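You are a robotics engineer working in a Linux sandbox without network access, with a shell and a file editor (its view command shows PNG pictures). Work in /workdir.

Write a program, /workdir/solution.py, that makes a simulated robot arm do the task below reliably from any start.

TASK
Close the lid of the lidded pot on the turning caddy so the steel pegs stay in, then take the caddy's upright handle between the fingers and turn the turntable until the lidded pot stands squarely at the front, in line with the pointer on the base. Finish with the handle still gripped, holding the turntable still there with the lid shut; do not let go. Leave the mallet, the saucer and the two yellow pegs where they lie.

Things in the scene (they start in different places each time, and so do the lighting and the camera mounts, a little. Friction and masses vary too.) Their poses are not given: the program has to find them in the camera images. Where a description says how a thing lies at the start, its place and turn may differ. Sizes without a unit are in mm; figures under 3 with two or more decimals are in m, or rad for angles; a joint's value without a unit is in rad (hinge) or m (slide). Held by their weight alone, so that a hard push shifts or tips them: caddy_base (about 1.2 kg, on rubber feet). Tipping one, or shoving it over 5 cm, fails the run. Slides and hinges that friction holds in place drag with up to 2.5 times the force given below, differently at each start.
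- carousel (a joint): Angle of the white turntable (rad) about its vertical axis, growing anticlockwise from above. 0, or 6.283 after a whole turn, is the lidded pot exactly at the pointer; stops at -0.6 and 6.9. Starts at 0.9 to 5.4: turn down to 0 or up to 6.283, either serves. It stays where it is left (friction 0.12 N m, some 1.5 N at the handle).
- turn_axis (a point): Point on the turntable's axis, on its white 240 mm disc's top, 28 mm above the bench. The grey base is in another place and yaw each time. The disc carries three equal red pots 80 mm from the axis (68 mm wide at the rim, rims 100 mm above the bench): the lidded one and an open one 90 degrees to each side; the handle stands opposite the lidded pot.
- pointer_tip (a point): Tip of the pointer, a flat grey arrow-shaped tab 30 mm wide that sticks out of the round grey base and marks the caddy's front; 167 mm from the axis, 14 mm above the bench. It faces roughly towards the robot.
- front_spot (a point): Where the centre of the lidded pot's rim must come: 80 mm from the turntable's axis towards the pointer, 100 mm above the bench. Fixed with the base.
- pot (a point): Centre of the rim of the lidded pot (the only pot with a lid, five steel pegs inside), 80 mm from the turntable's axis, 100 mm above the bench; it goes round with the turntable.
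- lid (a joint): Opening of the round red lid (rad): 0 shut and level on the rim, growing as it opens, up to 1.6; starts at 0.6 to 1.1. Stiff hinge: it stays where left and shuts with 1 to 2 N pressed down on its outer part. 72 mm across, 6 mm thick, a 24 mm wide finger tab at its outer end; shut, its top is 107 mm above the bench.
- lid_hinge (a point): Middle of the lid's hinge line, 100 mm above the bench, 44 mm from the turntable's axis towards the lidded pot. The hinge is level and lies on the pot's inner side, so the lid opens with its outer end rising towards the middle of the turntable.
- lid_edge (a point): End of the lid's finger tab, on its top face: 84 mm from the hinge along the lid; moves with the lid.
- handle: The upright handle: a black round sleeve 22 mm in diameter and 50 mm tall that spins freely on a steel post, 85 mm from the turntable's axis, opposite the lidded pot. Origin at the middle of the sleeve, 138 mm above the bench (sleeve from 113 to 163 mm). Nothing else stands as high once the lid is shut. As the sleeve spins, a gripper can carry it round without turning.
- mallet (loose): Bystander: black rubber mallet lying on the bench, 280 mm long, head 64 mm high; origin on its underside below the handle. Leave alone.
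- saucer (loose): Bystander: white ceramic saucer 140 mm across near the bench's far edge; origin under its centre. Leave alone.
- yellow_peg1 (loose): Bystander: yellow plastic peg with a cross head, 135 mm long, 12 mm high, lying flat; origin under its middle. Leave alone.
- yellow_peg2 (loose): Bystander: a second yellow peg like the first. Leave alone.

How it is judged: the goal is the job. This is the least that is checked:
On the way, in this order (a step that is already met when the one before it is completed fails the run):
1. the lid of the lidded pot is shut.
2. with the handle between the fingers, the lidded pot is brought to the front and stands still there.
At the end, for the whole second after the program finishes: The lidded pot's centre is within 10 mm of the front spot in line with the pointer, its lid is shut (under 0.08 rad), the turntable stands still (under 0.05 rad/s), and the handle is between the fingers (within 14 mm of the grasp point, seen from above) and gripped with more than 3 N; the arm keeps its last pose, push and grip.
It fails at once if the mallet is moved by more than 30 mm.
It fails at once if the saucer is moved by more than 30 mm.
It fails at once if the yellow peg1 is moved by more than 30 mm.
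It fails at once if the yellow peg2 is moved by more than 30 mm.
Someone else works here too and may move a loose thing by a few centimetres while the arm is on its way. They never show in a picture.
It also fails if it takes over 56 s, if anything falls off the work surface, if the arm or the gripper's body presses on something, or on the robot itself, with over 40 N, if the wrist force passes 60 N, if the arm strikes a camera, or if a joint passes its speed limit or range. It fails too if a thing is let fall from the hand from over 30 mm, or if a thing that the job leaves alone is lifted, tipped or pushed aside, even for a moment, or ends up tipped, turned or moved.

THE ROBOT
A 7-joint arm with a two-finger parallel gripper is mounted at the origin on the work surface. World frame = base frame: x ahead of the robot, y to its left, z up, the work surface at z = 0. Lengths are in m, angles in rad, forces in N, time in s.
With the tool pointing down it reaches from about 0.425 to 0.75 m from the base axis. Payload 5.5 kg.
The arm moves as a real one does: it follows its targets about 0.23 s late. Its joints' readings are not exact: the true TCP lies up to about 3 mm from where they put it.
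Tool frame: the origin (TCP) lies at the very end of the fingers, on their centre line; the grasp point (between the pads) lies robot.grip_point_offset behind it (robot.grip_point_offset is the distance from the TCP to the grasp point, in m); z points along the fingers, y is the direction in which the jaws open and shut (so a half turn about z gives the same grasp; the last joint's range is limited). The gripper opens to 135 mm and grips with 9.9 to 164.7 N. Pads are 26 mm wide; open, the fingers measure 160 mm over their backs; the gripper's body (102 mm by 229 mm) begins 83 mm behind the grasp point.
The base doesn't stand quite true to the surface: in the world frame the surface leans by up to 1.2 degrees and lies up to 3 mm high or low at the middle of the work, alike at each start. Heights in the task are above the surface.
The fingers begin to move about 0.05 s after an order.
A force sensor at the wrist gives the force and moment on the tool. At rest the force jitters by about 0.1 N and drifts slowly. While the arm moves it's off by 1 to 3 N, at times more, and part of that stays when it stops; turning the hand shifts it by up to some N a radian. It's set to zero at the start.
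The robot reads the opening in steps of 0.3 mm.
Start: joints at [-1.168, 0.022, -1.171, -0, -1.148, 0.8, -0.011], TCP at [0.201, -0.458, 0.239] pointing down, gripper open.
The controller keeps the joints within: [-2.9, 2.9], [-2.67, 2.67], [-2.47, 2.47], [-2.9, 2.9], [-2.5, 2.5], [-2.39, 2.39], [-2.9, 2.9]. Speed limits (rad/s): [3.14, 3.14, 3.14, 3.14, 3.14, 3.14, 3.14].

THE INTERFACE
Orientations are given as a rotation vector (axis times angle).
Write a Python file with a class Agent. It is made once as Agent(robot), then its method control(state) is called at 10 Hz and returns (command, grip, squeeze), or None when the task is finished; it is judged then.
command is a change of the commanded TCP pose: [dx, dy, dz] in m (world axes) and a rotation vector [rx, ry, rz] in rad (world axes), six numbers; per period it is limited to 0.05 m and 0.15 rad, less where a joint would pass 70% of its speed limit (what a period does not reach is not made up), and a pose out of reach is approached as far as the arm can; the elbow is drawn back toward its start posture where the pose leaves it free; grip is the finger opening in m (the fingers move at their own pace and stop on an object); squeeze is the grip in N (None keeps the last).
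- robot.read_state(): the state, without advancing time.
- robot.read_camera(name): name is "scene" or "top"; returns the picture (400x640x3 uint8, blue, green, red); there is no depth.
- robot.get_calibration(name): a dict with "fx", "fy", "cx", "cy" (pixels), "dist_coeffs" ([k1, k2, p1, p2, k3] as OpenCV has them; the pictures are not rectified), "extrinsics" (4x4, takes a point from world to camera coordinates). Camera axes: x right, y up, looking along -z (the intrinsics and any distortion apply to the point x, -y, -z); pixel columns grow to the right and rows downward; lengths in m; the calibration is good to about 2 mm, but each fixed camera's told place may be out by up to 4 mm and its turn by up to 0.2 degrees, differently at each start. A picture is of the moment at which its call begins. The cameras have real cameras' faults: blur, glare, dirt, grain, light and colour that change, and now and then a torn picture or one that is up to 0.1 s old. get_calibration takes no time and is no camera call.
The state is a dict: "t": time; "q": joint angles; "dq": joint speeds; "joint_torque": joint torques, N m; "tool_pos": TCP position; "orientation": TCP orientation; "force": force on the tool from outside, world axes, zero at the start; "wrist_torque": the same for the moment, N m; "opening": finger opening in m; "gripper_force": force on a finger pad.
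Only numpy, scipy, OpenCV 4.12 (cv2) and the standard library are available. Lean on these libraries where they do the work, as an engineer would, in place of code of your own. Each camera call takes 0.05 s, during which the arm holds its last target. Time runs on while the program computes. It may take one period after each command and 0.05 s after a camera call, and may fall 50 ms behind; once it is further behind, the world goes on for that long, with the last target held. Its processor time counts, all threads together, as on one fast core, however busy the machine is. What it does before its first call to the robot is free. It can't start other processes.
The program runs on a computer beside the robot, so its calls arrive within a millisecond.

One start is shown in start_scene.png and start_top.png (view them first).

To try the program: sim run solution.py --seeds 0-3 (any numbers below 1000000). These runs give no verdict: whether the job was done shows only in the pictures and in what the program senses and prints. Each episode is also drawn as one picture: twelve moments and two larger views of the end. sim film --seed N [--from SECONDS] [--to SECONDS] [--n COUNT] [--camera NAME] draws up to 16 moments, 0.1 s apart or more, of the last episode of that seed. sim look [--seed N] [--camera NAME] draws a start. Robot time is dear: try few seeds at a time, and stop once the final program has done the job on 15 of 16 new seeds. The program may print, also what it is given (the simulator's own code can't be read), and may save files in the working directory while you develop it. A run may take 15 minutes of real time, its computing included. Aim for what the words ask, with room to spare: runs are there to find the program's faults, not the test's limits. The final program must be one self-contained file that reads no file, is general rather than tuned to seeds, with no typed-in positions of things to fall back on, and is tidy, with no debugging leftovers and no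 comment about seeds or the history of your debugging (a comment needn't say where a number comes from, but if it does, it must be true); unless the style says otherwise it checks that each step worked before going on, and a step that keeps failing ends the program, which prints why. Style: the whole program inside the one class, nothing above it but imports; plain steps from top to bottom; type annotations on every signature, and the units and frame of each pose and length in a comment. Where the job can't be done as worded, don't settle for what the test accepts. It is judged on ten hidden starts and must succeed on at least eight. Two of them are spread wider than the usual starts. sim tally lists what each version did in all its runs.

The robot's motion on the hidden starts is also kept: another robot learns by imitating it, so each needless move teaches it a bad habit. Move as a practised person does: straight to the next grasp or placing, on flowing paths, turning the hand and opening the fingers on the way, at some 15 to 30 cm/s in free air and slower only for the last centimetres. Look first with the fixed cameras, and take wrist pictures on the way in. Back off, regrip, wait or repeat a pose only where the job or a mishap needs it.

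View /workdir/start_scene.png

View /workdir/start_top.png

```bash
cd /workdir; ls -la; sim --help; nproc; python3 -V
```

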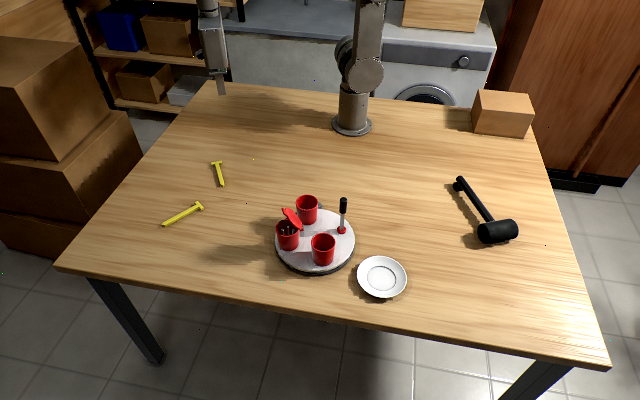

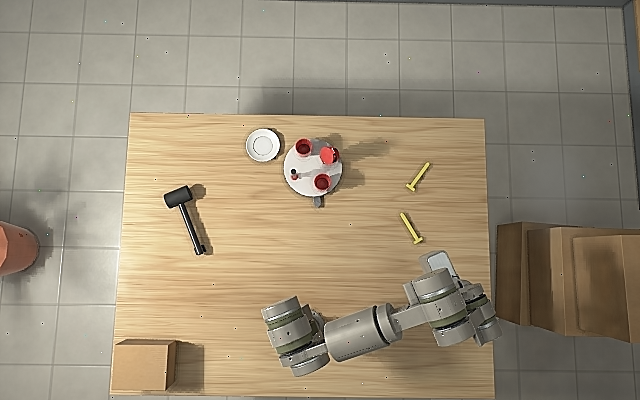

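```text
total 644
drwxr-xr-x  3 agent agent   4096 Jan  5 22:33 .
drwxr-xr-x 23 root  root    4096 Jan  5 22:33 ..
drwxr-xr-x  2 agent agent   4096 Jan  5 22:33 pics
-rw-r--r--  1 agent agent 358902 Jan  1  1970 start_scene.png
-rw-r--r--  1 agent agent 282749 Jan  1  1970 start_top.png
usage: sim [-h] {run,look,film,tally} ...

positional arguments:
  {run,look,film,tally}

options:
  -h, --help            show this help message and exit
4
Python 3.13.15
```

```bash
cd /workdir; sim run --help; sim look --help; sim film --help; mkdir -p data; cat > grab.py <<'E'
import numpy as np, pickle, time, os
class Agent:
    def __init__(s, robot):
        s.r=robot
    def control(s, st):
        d={'st':st,'off':s.r.grip_point_offset}
        for c in ('scene','top'):
            d[c]=(s.r.get_calibration(c),[s.r.read_camera(c) for _ in range(5)])
        n=len(os.listdir('data'))
        key='%.5f'%np.array(d['top'][0]['extrinsics'])[0,3]
        pickle.dump(d,open(f'data/{key}.pk','wb'))
        print(key,st,d['off'],d['scene'][0],d['top'][0])
        return None
E
time sim run grab.py --seeds 0-1; ls data pics
```

```text
usage: sim run [-h] [--seeds SEEDS] [--film] program

positional arguments:
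  program

options:
  -h, --help     show this help message and exit
  --seeds SEEDS
  --film
usage: sim look [-h] [--seed SEED] [--camera CAMERA]

options:
  -h, --help       show this help message and exit
  --seed SEED
  --camera CAMERA
usage: sim film [-h] [--seed SEED] [--from START] [--to STOP] [--n N]
                [--camera CAMERA]

options:
  -h, --help       show this help message and exit
  --seed SEED
  --from START
  --to STOP
  --n N
  --camera CAMERA
seed 0: ran (1.8 s)
  peaks (forces smoothed over 0.04 s; joint_speed as a share of its limit): {'wrist_N': 0.05, 'joint_speed': 0.0}
  printed:
    -0.03043 {'t': 0.0, 'q': array([-1.16839709e+00,  2.29744805e-02, -1.17156756e+00,  7.95316436e-05,
           -1.14815485e+00,  8.00196529e-01, -1.13942078e-02]), 'dq': array([-0.00206194, -0.00089824, -0.00190023, -0.00024779,  0.001302  ,
            0.00358304,  0.00049544]), 'joint_torque': array([-4.95900218e-01, -5.19812192e+01,  3.96142751e+01, -2.33387793e+00,
            4.16792789e+00, -6.62436456e-02,  1.83857817e-02]), 'tool_pos': array([ 0.20093255, -0.45745631,  0.23796553]), 'orientation': array([-1.71712095e+00, -2.62955631e+00, -1.23271989e-03]), 'force': array([0., 0., 0.]), 'wrist_torque': array([-0.00174354, -0.00112778, -0.00262255]), 'gripper_force': 0.0, 'opening': 0.13524} 0.0115 {'fx': 383.9555555555556, 'fy': 384.07222222222225, 'cx': 321.6166666666666, 'cy': 199.9611111111111, 'dist_coeffs': array([0., 0., 0., 0., 0.]), 'extrinsics': array([[-0.21141521,  0.97727226,  0.01557379,  0.13812535],
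           [-0.69861965, -0.16223884,  0.69685662,  0.31200309],
           [ 0.68354532,  0.13644593,  0.71704136, -1.60975906],
           [ 0.        ,  0.        ,  0.        ,  1.        ]])} {'fx': 493.69, 'fy': 493.69, 'cx': 316.42, 'cy': 177.2, 'dist_coeffs': array([0., 0., 0., 0., 0.]), 'extrinsics': array([[-0.00586462, -0.9999203 , -0.01118077, -0.03043056],
           [ 0.98824344, -0.00750362,  0.1527043 , -0.59505215],
           [-0.15277603, -0.01015377,  0.98820868, -1.91938348],
           [ 0.        ,  0.        ,  0.        ,  1.        ]])}
seed 1: ran (1.8 s)
  peaks (forces smoothed over 0.04 s; joint_speed as a share of its limit): {'wrist_N': 0.05, 'joint_speed': 0.0}
  printed:
    -0.00708 {'t': 0.0, 'q': array([-1.16839323e+00,  2.29780220e-02, -1.17157295e+00,  7.56851909e-05,
           -1.14815376e+00,  8.00206750e-01, -1.14018458e-02]), 'dq': array([-1.73926285e-03, -7.87607588e-05,  2.30967857e-03,  1.66113746e-03,
            1.57898256e-03,  1.90810908e-03,  1.12761704e-03]), 'joint_torque': array([-4.93258138e-01, -5.19615596e+01,  3.96237262e+01, -2.31047539e+00,
            4.18544040e+00, -5.86929869e-02,  1.80779655e-02]), 'tool_pos': array([ 0.20093025, -0.45745101,  0.23796127]), 'orientation': array([-1.71709839e+00, -2.62955073e+00, -1.24382490e-03]), 'force': array([0., 0., 0.]), 'wrist_torque': array([ 0.00258796, -0.00592114,  0.00175183]), 'gripper_force': 0.0, 'opening': 0.13524} 0.0115 {'fx': 383.9555555555556, 'fy': 384.07222222222225, 'cx': 321.6166666666666, 'cy': 199.9611111111111, 'dist_coeffs': array([0., 0., 0., 0., 0.]), 'extrinsics': array([[-0.17413149,  0.98457655,  0.01694797,  0.10785092],
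           [-0.69176086, -0.13455692,  0.70947963,  0.31184936],
           [ 0.70081748,  0.1118188 ,  0.70452212, -1.59124956],
           [ 0.        ,  0.        ,  0.        ,  1.        ]])} {'fx': 493.69, 'fy': 493.69, 'cx': 316.42, 'cy': 177.2, 'dist_coeffs': array([0., 0., 0., 0., 0.]), 'extrinsics': array([[-0.0199743 , -0.99967253, -0.01599563, -0.00708111],
           [ 0.98730558, -0.0222436 ,  0.15726702, -0.59301029],
           [-0.15757132, -0.01265128,  0.98742657, -1.94120059],
           [ 0.        ,  0.        ,  0.        ,  1.        ]])}
2 run
data:
-0.00708.pk
-0.03043.pk

pics:

real	0m3.693s
user	0m0.013s
sys	0m0.009s
```

```bash
cd /workdir; sed -i 's/print(key.*/print("KEY",key)/' grab.py; sim run grab.py --seeds 2-15 | grep -E 'seed|KEY' | paste - - | awk '{print $2,$NF}' | tr -d : > keys.txt; (echo 0 -0.03043; echo 1 -0.00708) >> keys.txt; while read s k; do mv -- data/$k.pk data/s$s.pk; done < keys.txt; ls data
cat > mont.py <<'E'
import pickle,cv2,numpy as np
for cam in ('scene','top'):
  T=[]
  for s in range(16):
    d=pickle.load(open(f'data/s{s}.pk','rb'));c,ims=d[cam]
    im=ims[0]; E=c['extrinsics'];p=E@[.6,0,.05,1];u=c['cx']+c['fx']*p[0]/-p[2];v=c['cy']-c['fy']*p[1]/-p[2]
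    f=im.astype(float);m=(f[...,2]>2*f[...,1])&(f[...,2]>70);yy,xx=np.nonzero(m);k=np.hypot(xx-u,yy-v)<90
    u,v=int(xx[k].mean()),int(yy[k].mean());h=60 if cam=='scene' else 50
    t=cv2.resize(im[v-h:v+h,u-h:u+h],(400,400),interpolation=cv2.INTER_CUBIC);cv2.putText(t,str(s),(5,20),0,.7,(255,0,0),2);T.append(t)
  cv2.imwrite(f'm_{cam}.png',np.vstack([np.hstack(T[i:i+4]) for i in range(0,16,4)]))
E
python3 mont.py
```

View /workdir/m_scene.png

View /workdir/m_top.png

```text
s0.pk
s1.pk
s10.pk
s11.pk
s12.pk
s13.pk
s14.pk
s15.pk
s2.pk
s3.pk
s4.pk
s5.pk
s6.pk
s7.pk
s8.pk
s9.pk
```

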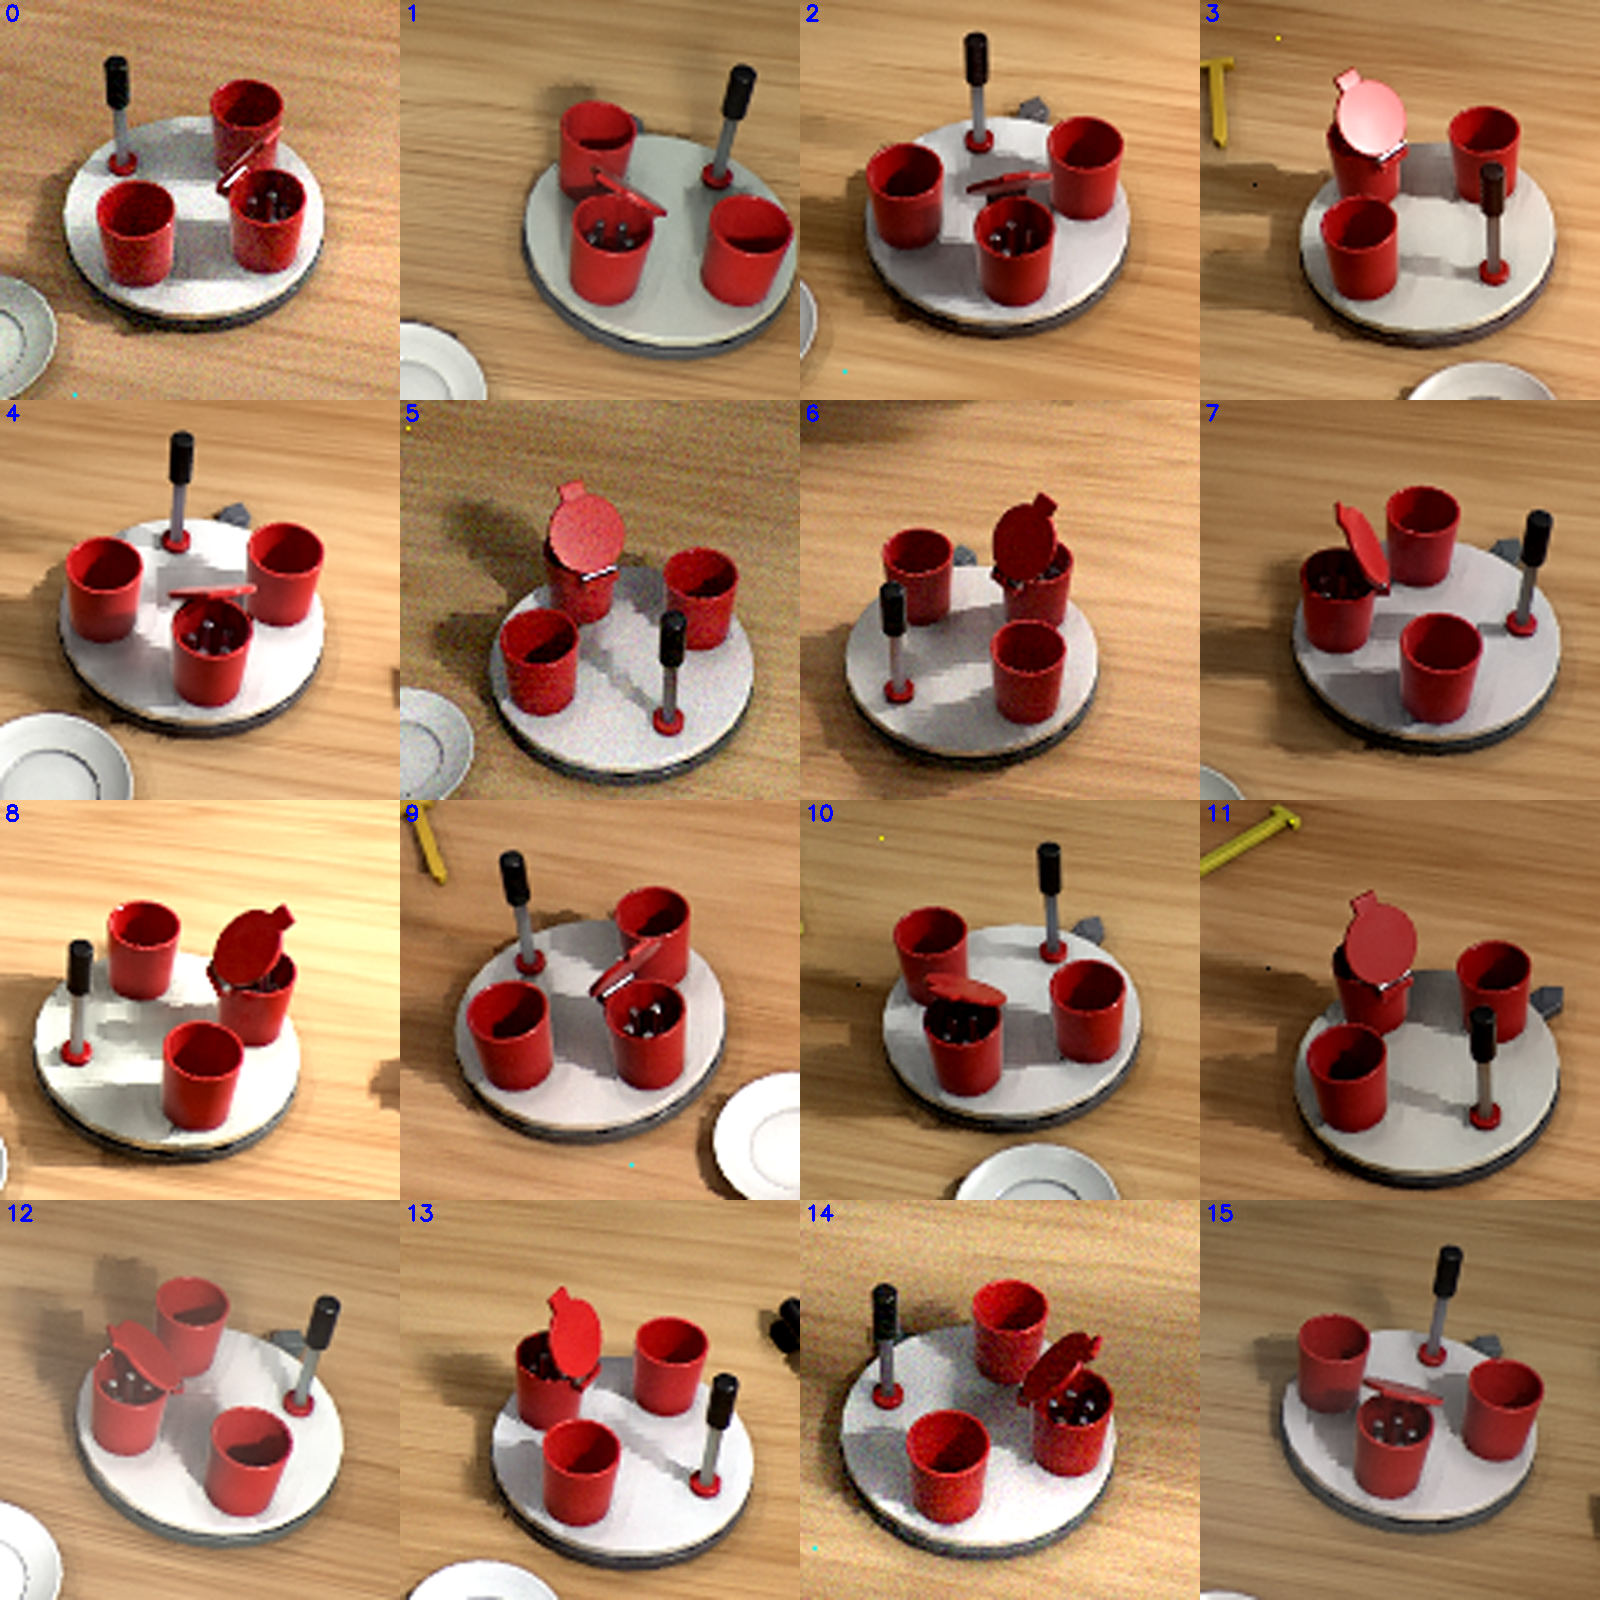

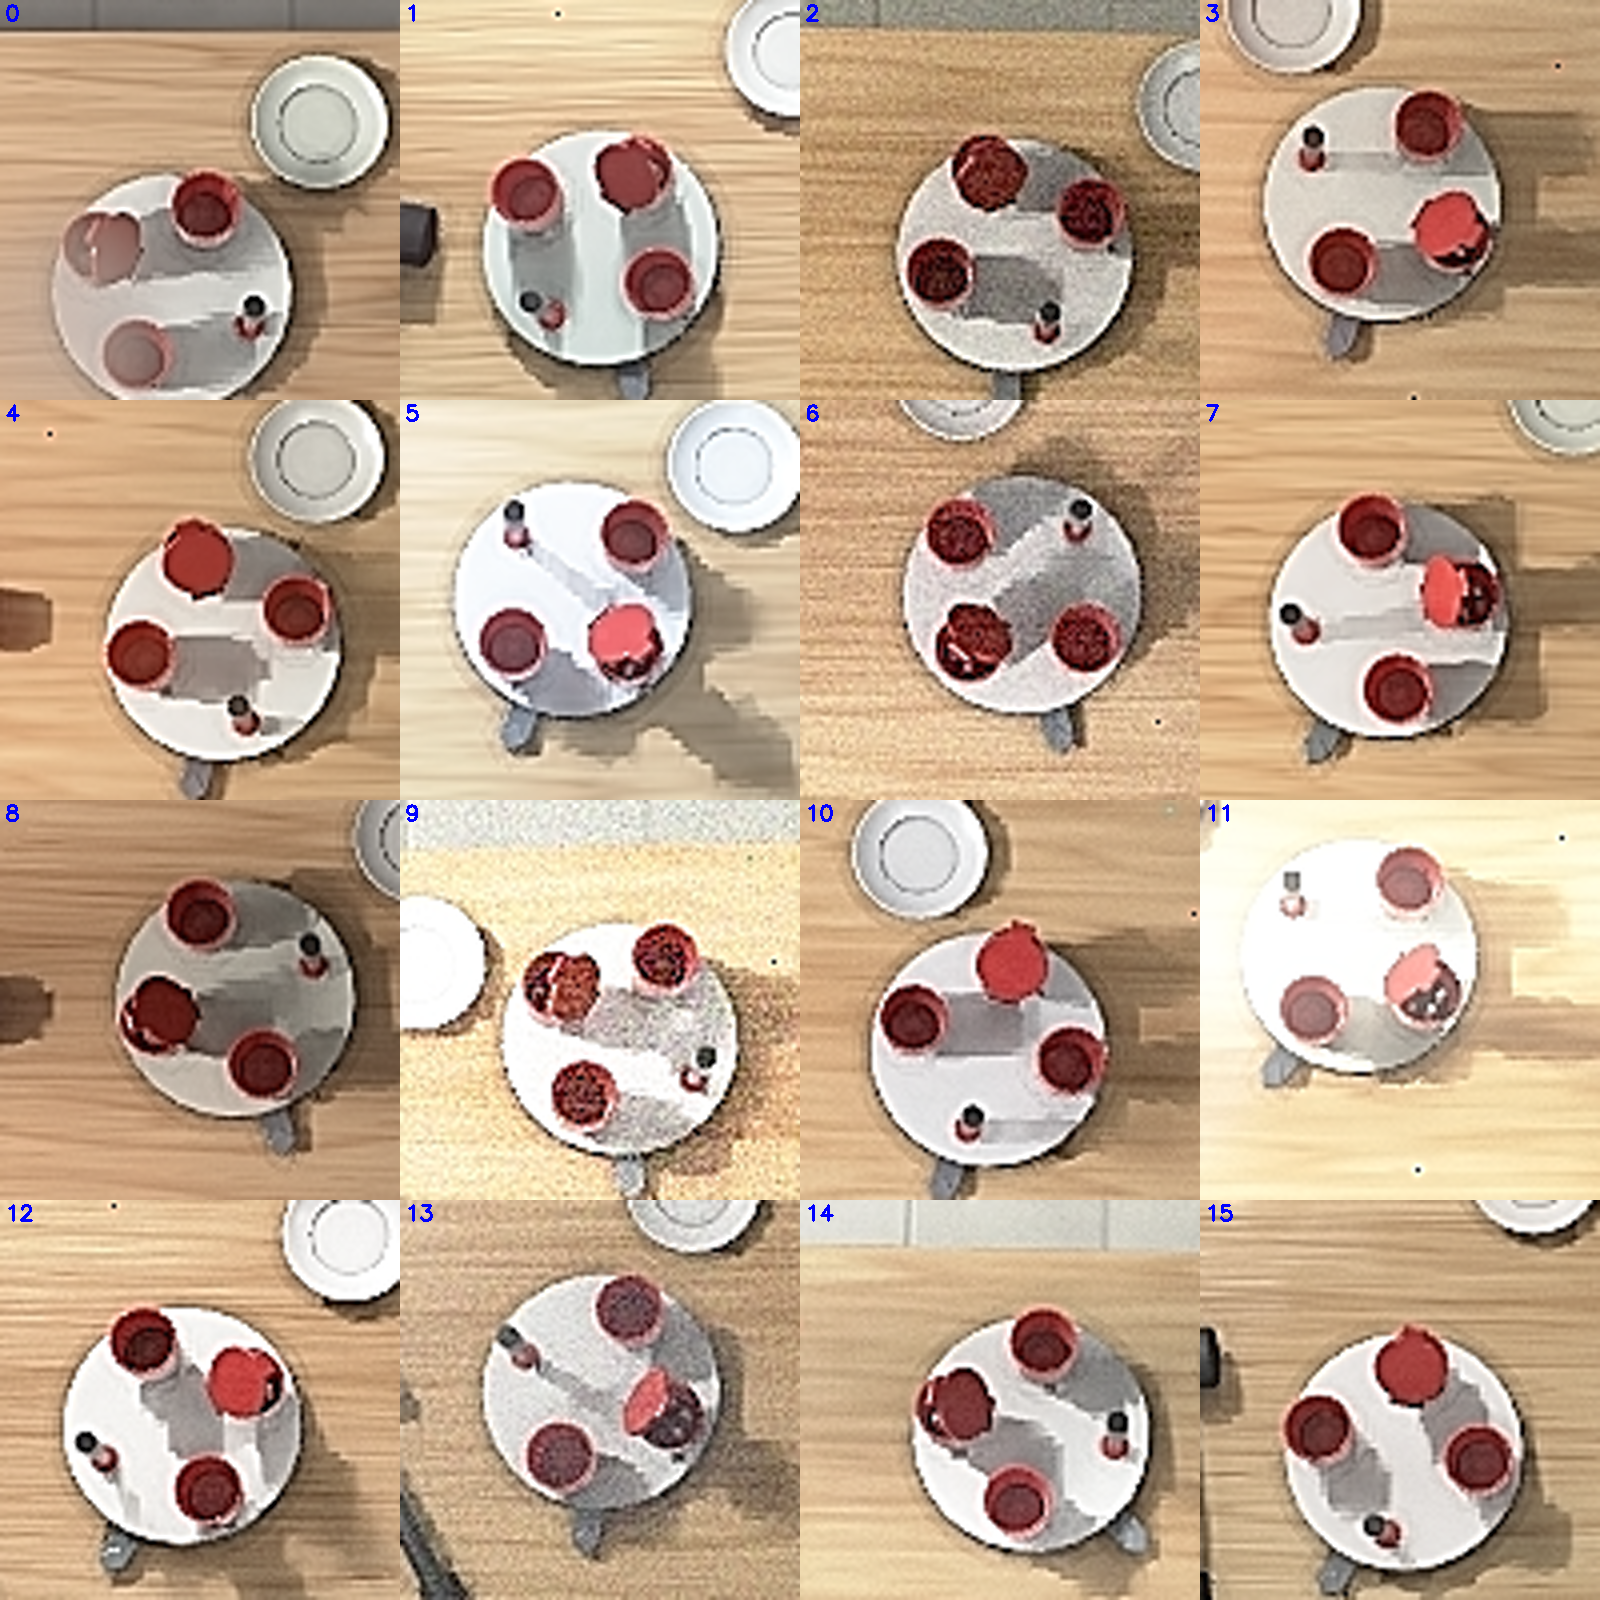

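```bash
cd /workdir; cat > feat.py <<'E'
import pickle,cv2,numpy as np
rows=[]
for s in (0,3,5,11,12,9):
  T=[]
  for cam in ('scene','top'):
    d=pickle.load(open(f'data/s{s}.pk','rb'));c,ims=d[cam]
    print(s,cam,[round(float(np.abs(i.astype(float)-np.median(ims,0)).mean()),1) for i in ims])
    im=np.median(ims[:3],0); E=c['extrinsics'];p=E@[.6,0,.05,1];u=c['cx']+c['fx']*p[0]/-p[2];v=c['cy']-c['fy']*p[1]/-p[2]
    B,G,R=im.transpose(2,0,1);r=(R-2*G+B)/(R+20);y=(G-B)/(G+20)
    yy,xx=np.nonzero(cv2.blur(r,(5,5))>.17);k=np.hypot(xx-u,yy-v)<90
    u,v=int(xx[k].mean()),int(yy[k].mean());h=66 if cam=='scene' else 56
    for f in (r*300+50,y*500+50,np.log(R+20)*100-310):
      T.append(cv2.resize(np.clip(f,0,255)[v-h:v+h,u-h:u+h],(300,300),interpolation=cv2.INTER_CUBIC))
  rows.append(np.hstack(T))
cv2.imwrite('f.png',np.clip(np.vstack(rows),0,255).astype('uint8'))
E
python3 feat.py
```

View /workdir/f.png

```text
0 scene [6.6, 10.7, 9.2, 7.4, 12.7]
0 top [0.2, 0.2, 0.2, 0.2, 0.4]
3 scene [1.1, 2.2, 1.9, 1.3, 2.8]
3 top [2.0, 1.9, 2.6, 2.0, 2.0]
5 scene [5.2, 5.3, 5.3, 5.2, 5.4]
5 top [0.2, 0.2, 0.2, 0.2, 0.2]
11 scene [0.7, 0.7, 0.7, 0.7, 0.7]
11 top [17.6, 7.6, 11.4, 12.9, 6.2]
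12 scene [0.8, 1.2, 1.0, 0.9, 1.3]
12 top [2.4, 2.4, 2.4, 2.4, 3.5]
9 scene [1.3, 1.3, 1.3, 1.3, 1.3]
9 top [11.1, 11.0, 10.9, 10.9, 10.9]
```

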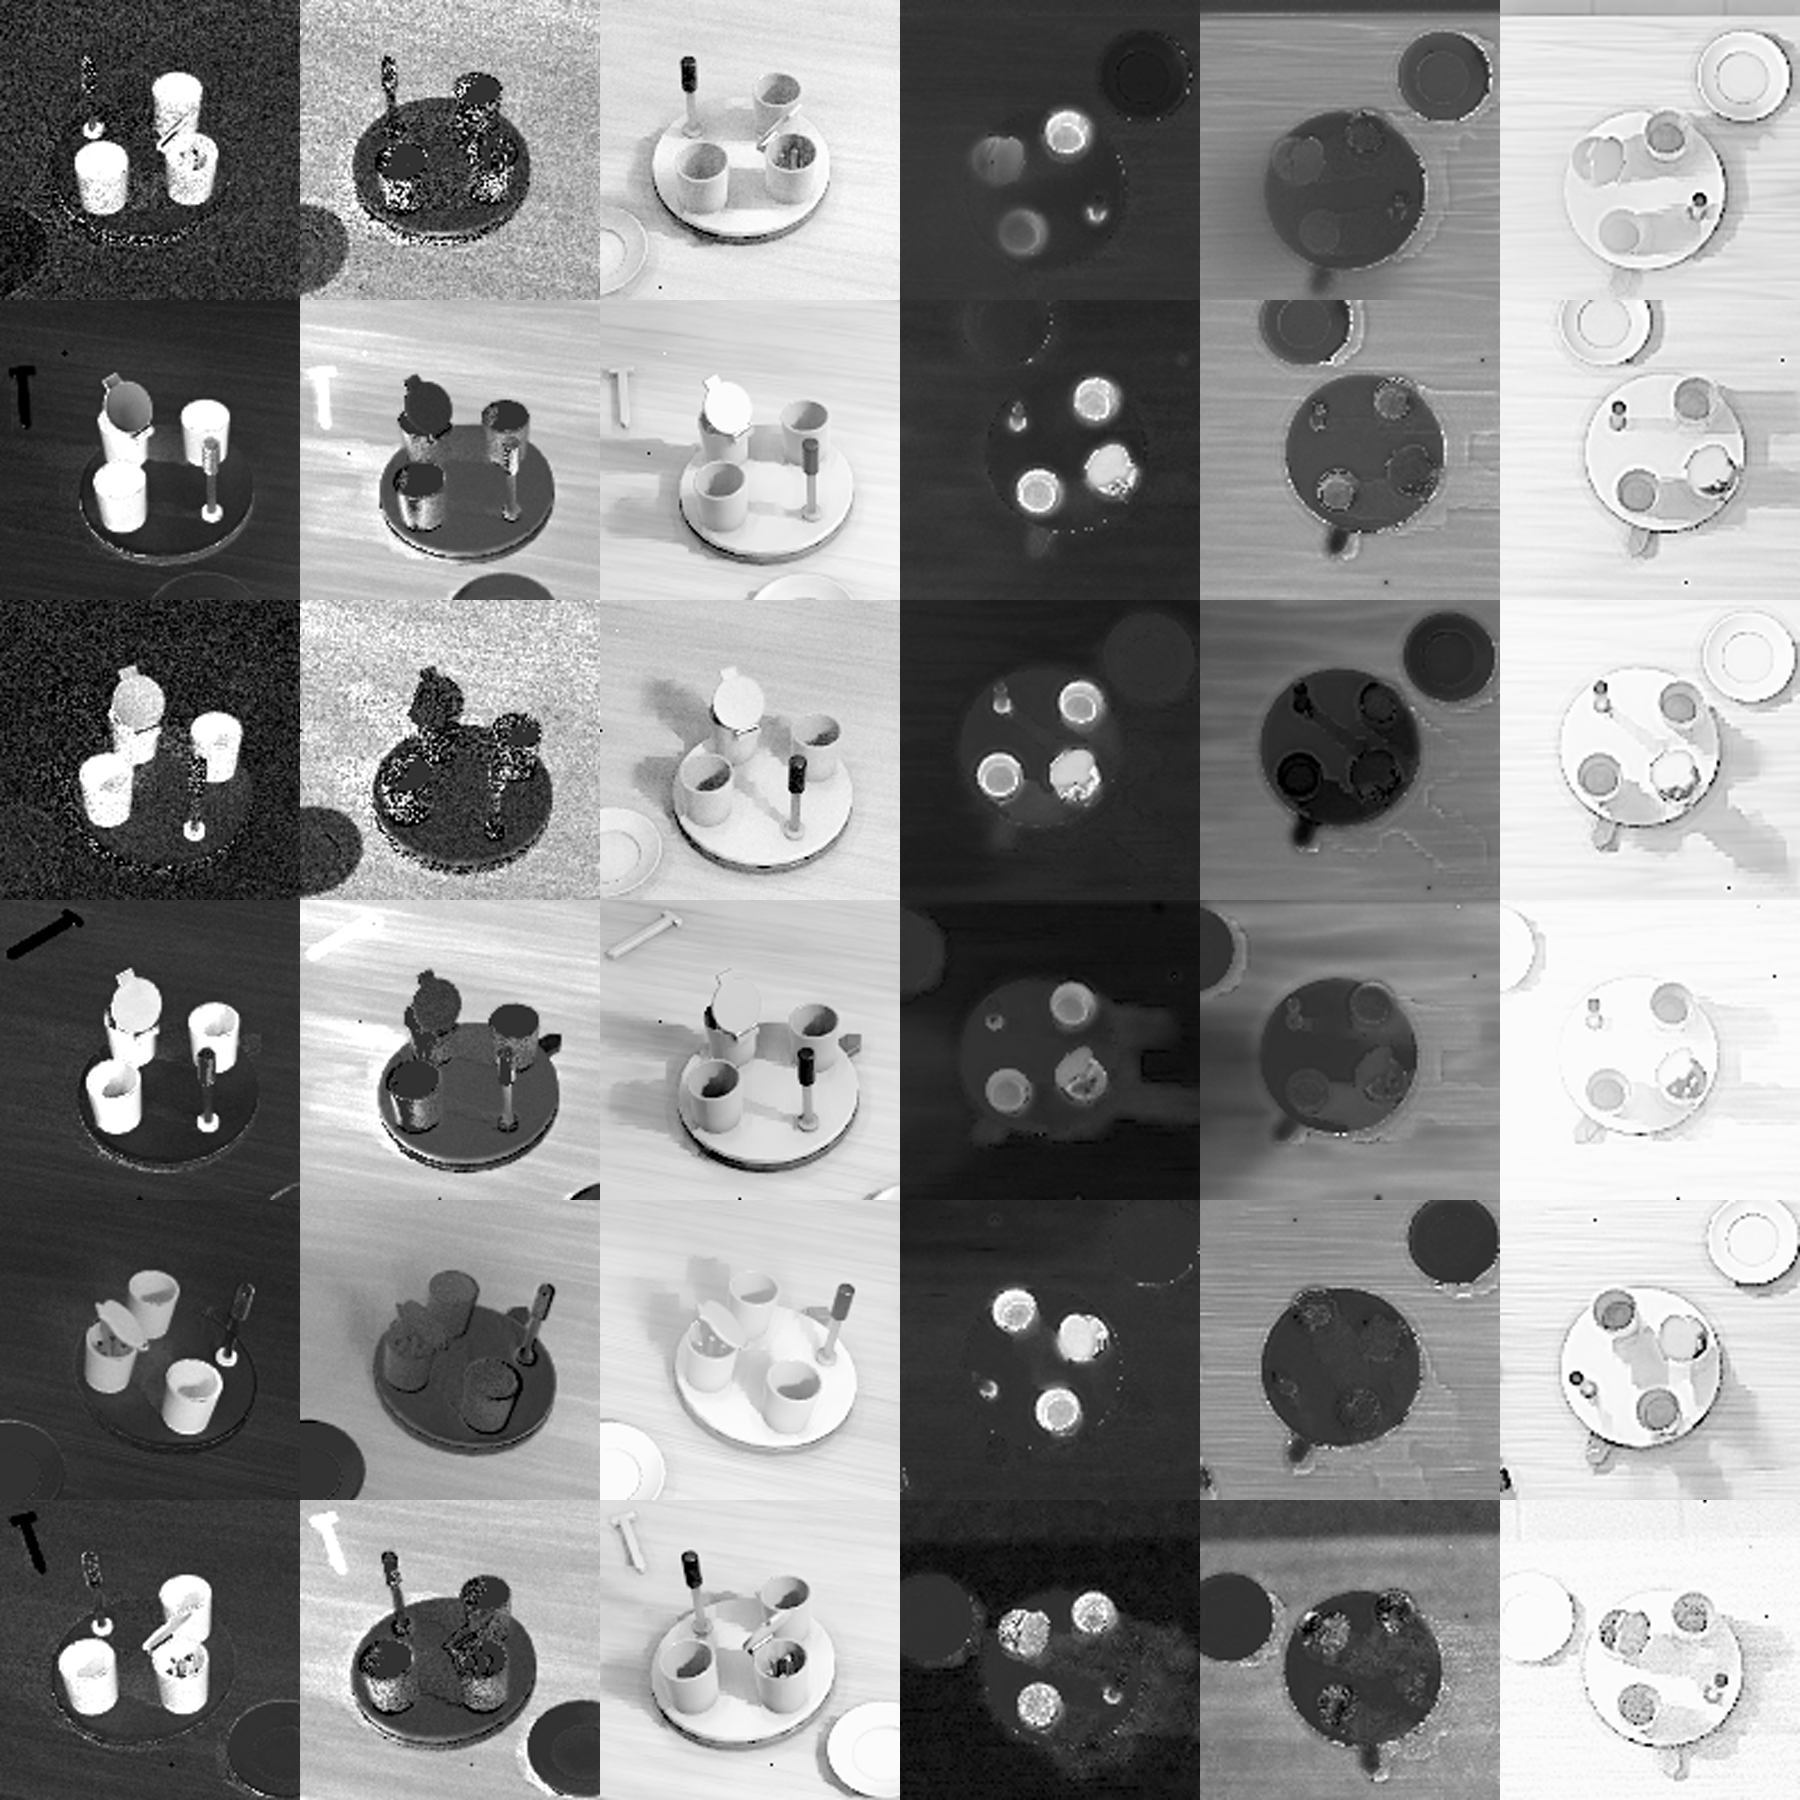

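```bash
cd /workdir; cat > vis.py <<'E'
import pickle,cv2,numpy as np,time,sys
from scipy.spatial.transform import Rotation as Rot
cv2.setNumThreads(1)
np.set_printoptions(precision=4,suppress=True,linewidth=200)
def proj(c,P):
    q=P@c['extrinsics'][:3,:3].T+c['extrinsics'][:3,3]
    return np.stack([c['cx']-c['fx']*q[...,0]/q[...,2],c['cy']+c['fy']*q[...,1]/q[...,2]],-1)
def feats(ims):
    B,G,R=cv2.split(np.median(ims,0).astype('f4'))
    return cv2.merge([np.clip((R-2*G+B)/(R+20),-.1,.6),np.clip((B-G)/(R+20),-.35,.1),-.25*np.log(R+20)])
A=np.linspace(0,2*np.pi,32,endpoint=False)
def ring(x,y,z,r): return np.c_[x+r*np.cos(A),y+r*np.sin(A),np.full(32,z)]
N='x y th lid ptr z tx ty rb rbase zb rfoot hfoot sh rpost lc l0 rrim rdisc'.split()
P0=np.array([0,0,0,.85,np.pi,0,0,0,.029,.12,.004,.014,.036,.15,.007,.036,.001,.034,.12])
ST=np.array([.001,.001,.012,.03,.012,.001,.012,.012]+[.001]*11)
def solids(p):
    x,y,th,lid,ptr,z,tx,ty,rb,rbase,zb,rfoot,hfoot,sh,rpost,lc,l0,rrim,rdisc=p
    RED,GREY,BLK=(255,255,0),(0,255,0),(0,255,255)
    T=Rot.from_rotvec([tx,ty,0]).as_matrix();o=np.array([x,y,z])
    Rb=T@Rot.from_rotvec([0,0,ptr]).as_matrix();Rt=T@Rot.from_rotvec([0,0,th]).as_matrix();Rl=Rot.from_rotvec([0,-lid,0]).as_matrix()
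    low=[(np.array([[a,b,h] for a,b in[(.1,.015),(.1,-.015),(sh,.015),(sh,-.015),(.167,0)] for h in(.009,.014)])@Rb.T+o,GREY),(np.r_[ring(0,0,zb,rbase),ring(0,0,.028,rdisc)]@T.T+o,GREY)]
    up=[(np.r_[ring(a,b,.028,rb),ring(a,b,.1,rrim)],RED) for a,b in[(.08,0),(0,.08),(0,-.08)]]
    up+=[(np.r_[ring(-.085,0,a,r),ring(-.085,0,b,r)],c) for a,b,r,c in[(.028,hfoot,rfoot,RED),(hfoot,.113,rpost,GREY),(.113,.163,.011,BLK)]]
    up+=[(q@Rl.T+[.044,0,.1],RED) for q in(np.r_[ring(lc,0,l0,.036),ring(lc,0,.007,.036)],np.array([[a,b,h] for a in(.06,.084) for b in(-.012,.012) for h in(l0,.007)]))]
    return low,[(q@Rt.T+o,c) for q,c in up]
def band(f): return cv2.GaussianBlur(f,(5,5),.9)-cv2.GaussianBlur(f,(13,13),2.5)
def render(c,p,org,n):
    low,up=solids(p);E=c['extrinsics'];eye=-E[:3,:3].T@E[:3,3]
    up.sort(key=lambda s:-np.linalg.norm(s[0].mean(0)-eye))
    im=np.zeros((n*4,n*4,3),'u1')
    for q,col in low+up:
        cv2.fillConvexPoly(im,cv2.convexHull(np.rint(((proj(c,q)-org+.5)*4-.5)*16).astype('i4')),col,shift=4)
    return cv2.resize(im,(n,n),interpolation=cv2.INTER_AREA).astype('f4')/255
def lin(c,F,p,free,n):
    org=np.rint(proj(c,np.array([p[0],p[1],.06]))).astype(int)-n//2
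    I=band(F[org[1]:org[1]+n,org[0]:org[0]+n]);M=band(render(c,p,org,n))
    bl=lambda f:cv2.GaussianBlur(f,(0,0),4)
    g=np.maximum(bl(I*M),0)/(bl(M*M)+1e-4);r=I-g*M;w=1/np.sqrt(bl(r*r)+.004**2)
    J=np.stack([(g*w*band(render(c,p+d,org,n)-render(c,p-d,org,n))).ravel()/2 for d in np.diag(ST)[free]],1).astype(float)
    return J.T@J,J.T@(r*w).ravel(),(I*M).sum((0,1))/np.sqrt((I*I).sum((0,1))*(M*M).sum((0,1)))
def fit(c,F,p,free,n,it=6):
    p=p.copy()
    for _ in range(it):
        H,b,q=lin(c,F,p,free,n);p[free]+=np.clip(np.linalg.solve(H+np.eye(len(free)),b),-5,5)*ST[free]
    return p,q
def coarse(V):
    xs,ys=np.meshgrid(np.arange(.2,.95,.005),np.arange(-.55,.55,.005),indexing='ij')
    G=np.stack([xs,ys,xs*0+.075],-1)
    m=sum(cv2.remap(np.clip(F[...,0],0,.3),proj(c,G).astype('f4'),None,cv2.INTER_LINEAR) for c,F in V)
    best=[]
    a,b=np.mgrid[-27:28,-27:28]*.005
    for th in np.arange(0,6.28,.15):
        t=sum(np.hypot(a-.08*np.cos(th+k),b-.08*np.sin(th+k))<.035 for k in(-np.pi/2,0,np.pi/2)).astype('f4')
        _,s,_,(j,i)=cv2.minMaxLoc(cv2.matchTemplate(m,t-t.mean(),cv2.TM_CCORR));best.append((s,xs[i+27,0],ys[0,j+27],th))
    return max(best)
def pointer(c,F,p):
    a=np.pi+np.arange(-1.5,1.5,.01);r=np.linspace(.132,.155,7)[:,None]
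    G=np.stack([p[0]+r*np.cos(a),p[1]+r*np.sin(a),r*a*0+.014],-1)
    v=cv2.remap(F[...,1],proj(c,G).astype('f4'),None,cv2.INTER_LINEAR).mean(0)
    from scipy.ndimage import gaussian_filter1d as g
    v=g(v,5);s=v[25:-25]-np.maximum(v[:-50],v[50:]);i=s.argmax()
    return a[25+i],s[i],s[np.abs(np.arange(len(s))-i)>25].max()
if __name__=='__main__':
  out={};T={'scene':[],'top':[]}
  for s in range(16):
    d=pickle.load(open(f'data/s{s}.pk','rb'));V=[(d[k][0],feats(d[k][1][:3])) for k in('scene','top')]
    t=time.time();sc,*xy=coarse(V);p=P0.copy();p[:3]=xy;t1=time.time()
    ps,q=fit(*V[0],p,[0,1,2,3],140,8);pt,q2=fit(*V[1],ps,[0,1,2],100);pp=pointer(*V[1],pt);pt[4]=pp[0];pt,q2=fit(*V[1],pt,[0,1,2,4],100,3);ps[4]=pt[4]
    print(s,round(sc),ps[:4],'coarse',(p-ps)[:3],'top-scene',(pt-ps)[:3],'ptr',np.r_[pt[4],pp],q,'%.2f %.2f'%(t1-t,time.time()-t1))
    out[s]=(V,ps,pt)
    for k,(c,F),p,n in zip(T,V,(ps,pt),(130,100)):
        org=np.rint(proj(c,np.array([p[0],p[1],.06]))).astype(int)-n//2
        im=cv2.resize(d[k][1][0][org[1]:org[1]+n,org[0]:org[0]+n],(450,450),interpolation=cv2.INTER_CUBIC)
        for q,_ in sum(solids(p),[]): cv2.polylines(im,[cv2.convexHull(np.rint((proj(c,q)-org+.5)*450/n-.5).astype('i4'))],True,(0,255,0))
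        T[k].append(im)
  pickle.dump(out,open('fits.pk','wb'))
  cv2.imwrite('o.png',np.vstack([np.hstack([T[k][i] for i in I]) for I in((0,3,5,11),(12,9,4,14)) for k in T]))
E
python3 vis.py
```

View /workdir/o.png

```text
0 145 [ 0.592  -0.0296  1.137   0.6454] coarse [ 0.018  -0.0004  0.063 ] top-scene [ 0.0135  0.0025 -0.0015] ptr [2.8707 2.8916 0.058  0.0006] [0.6995 0.4897 0.3875] 0.02 0.16
1 185 [0.5793 0.2267 5.679  0.7946] coarse [-0.0043  0.0083  0.021 ] top-scene [-0.0032  0.0088 -0.0162] ptr [3.3636 3.3716 0.1662 0.0031] [0.8595 0.65   0.4126] 0.01 0.15
2 183 [ 0.6364 -0.0104  0.4106  1.001 ] coarse [ 0.0086 -0.0046  0.0394] top-scene [ 0.0072 -0.0034 -0.0042] ptr [3.0873 3.0916 0.1498 0.0127] [0.8389 0.7137 0.4079] 0.01 0.15
3 174 [ 0.5881 -0.1097  4.1788  0.7984] coarse [ 0.0019 -0.0003  0.0212] top-scene [-0.001  -0.0038 -0.0038] ptr [2.8515 2.8516 0.1596 0.0032] [0.7835 0.6869 0.2567] 0.01 0.15
4 188 [0.5939 0.108  0.3058 0.798 ] coarse [ 0.0061 -0.003  -0.0058] top-scene [ 0.0043 -0.0026 -0.0017] ptr [2.9421 2.9516 0.1461 0.0023] [0.8686 0.5864 0.3776] 0.02 0.15
5 177 [ 0.6103 -0.0362  3.8689  0.7504] coarse [0.0047 0.0012 0.0311] top-scene [ 0.0011  0.0022 -0.0105] ptr [2.719  2.7316 0.1628 0.0078] [0.8241 0.5332 0.3534] 0.01 0.16
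6 176 [ 0.5438 -0.0358  2.4505  0.9146] coarse [ 0.0012 -0.0042 -0.0505] top-scene [-0.002  -0.0028  0.0075] ptr [3.4077 3.4116 0.1497 0.0033] [0.8349 0.5415 0.3136] 0.01 0.15
7 181 [0.5539 0.111  4.9081 1.0351] coarse [ 0.0061 -0.001   0.0419] top-scene [ 0.0063 -0.0031  0.0066] ptr [2.6523 2.6616 0.1372 0.0037] [0.8849 0.7014 0.3504] 0.02 0.17
8 179 [0.5768 0.1239 1.9931 0.7875] coarse [ 0.0032  0.0011 -0.0431] top-scene [-0.0015 -0.0013  0.0117] ptr [3.4785 3.4816 0.1341 0.0044] [0.8494 0.6438 0.3408] 0.01 0.15
9 165 [ 0.6661 -0.1568  1.0132  0.9469] coarse [ 0.0089 -0.0032  0.0368] top-scene [ 0.0056 -0.0015  0.0174] ptr [3.1816 3.1916 0.1359 0.0144] [0.7453 0.615  0.3682] 0.01 0.15
10 184 [ 0.5883 -0.1095  6.0467  0.6467] coarse [-0.0033 -0.0005 -0.0467] top-scene [-0.0034 -0.0031 -0.0121] ptr [2.84   2.8416 0.1693 0.0021] [0.8389 0.6378 0.3637] 0.02 0.16
11 164 [ 0.6248 -0.0923  4.0688  1.016 ] coarse [ 0.0002  0.0023 -0.0188] top-scene [-0.0031  0.0018 -0.0214] ptr [2.502  2.5016 0.0472 0.0071] [0.8567 0.6378 0.2786] 0.01 0.15
12 173 [0.5853 0.1913 5.1415 0.7348] coarse [ 0.0047  0.0037 -0.0415] top-scene [ 0.0003  0.0044 -0.0266] ptr [ 2.6824  2.6816  0.1355 -0.0001] [0.8101 0.6055 0.3297] 0.01 0.15
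13 169 [0.5732 0.1528 4.2745 1.0456] coarse [0.0118 0.0022 0.0755] top-scene [0.0083 0.0005 0.0035] ptr [3.0348 3.0416 0.1124 0.0178] [0.8497 0.5943 0.3245] 0.01 0.15
14 174 [0.6763 0.0251 1.4342 0.9065] coarse [ 0.0037 -0.0001  0.0658] top-scene [0.0002 0.0007 0.0204] ptr [3.9339 3.9316 0.1414 0.0033] [0.7718 0.5437 0.3069] 0.01 0.15
15 183 [0.4973 0.1617 6.1241 0.71  ] coarse [-0.0023  0.0033  0.0259] top-scene [-0.0009  0.0023 -0.0144] ptr [2.6426 2.6516 0.1314 0.0037] [0.7563 0.5911 0.3587] 0.01 0.15
```

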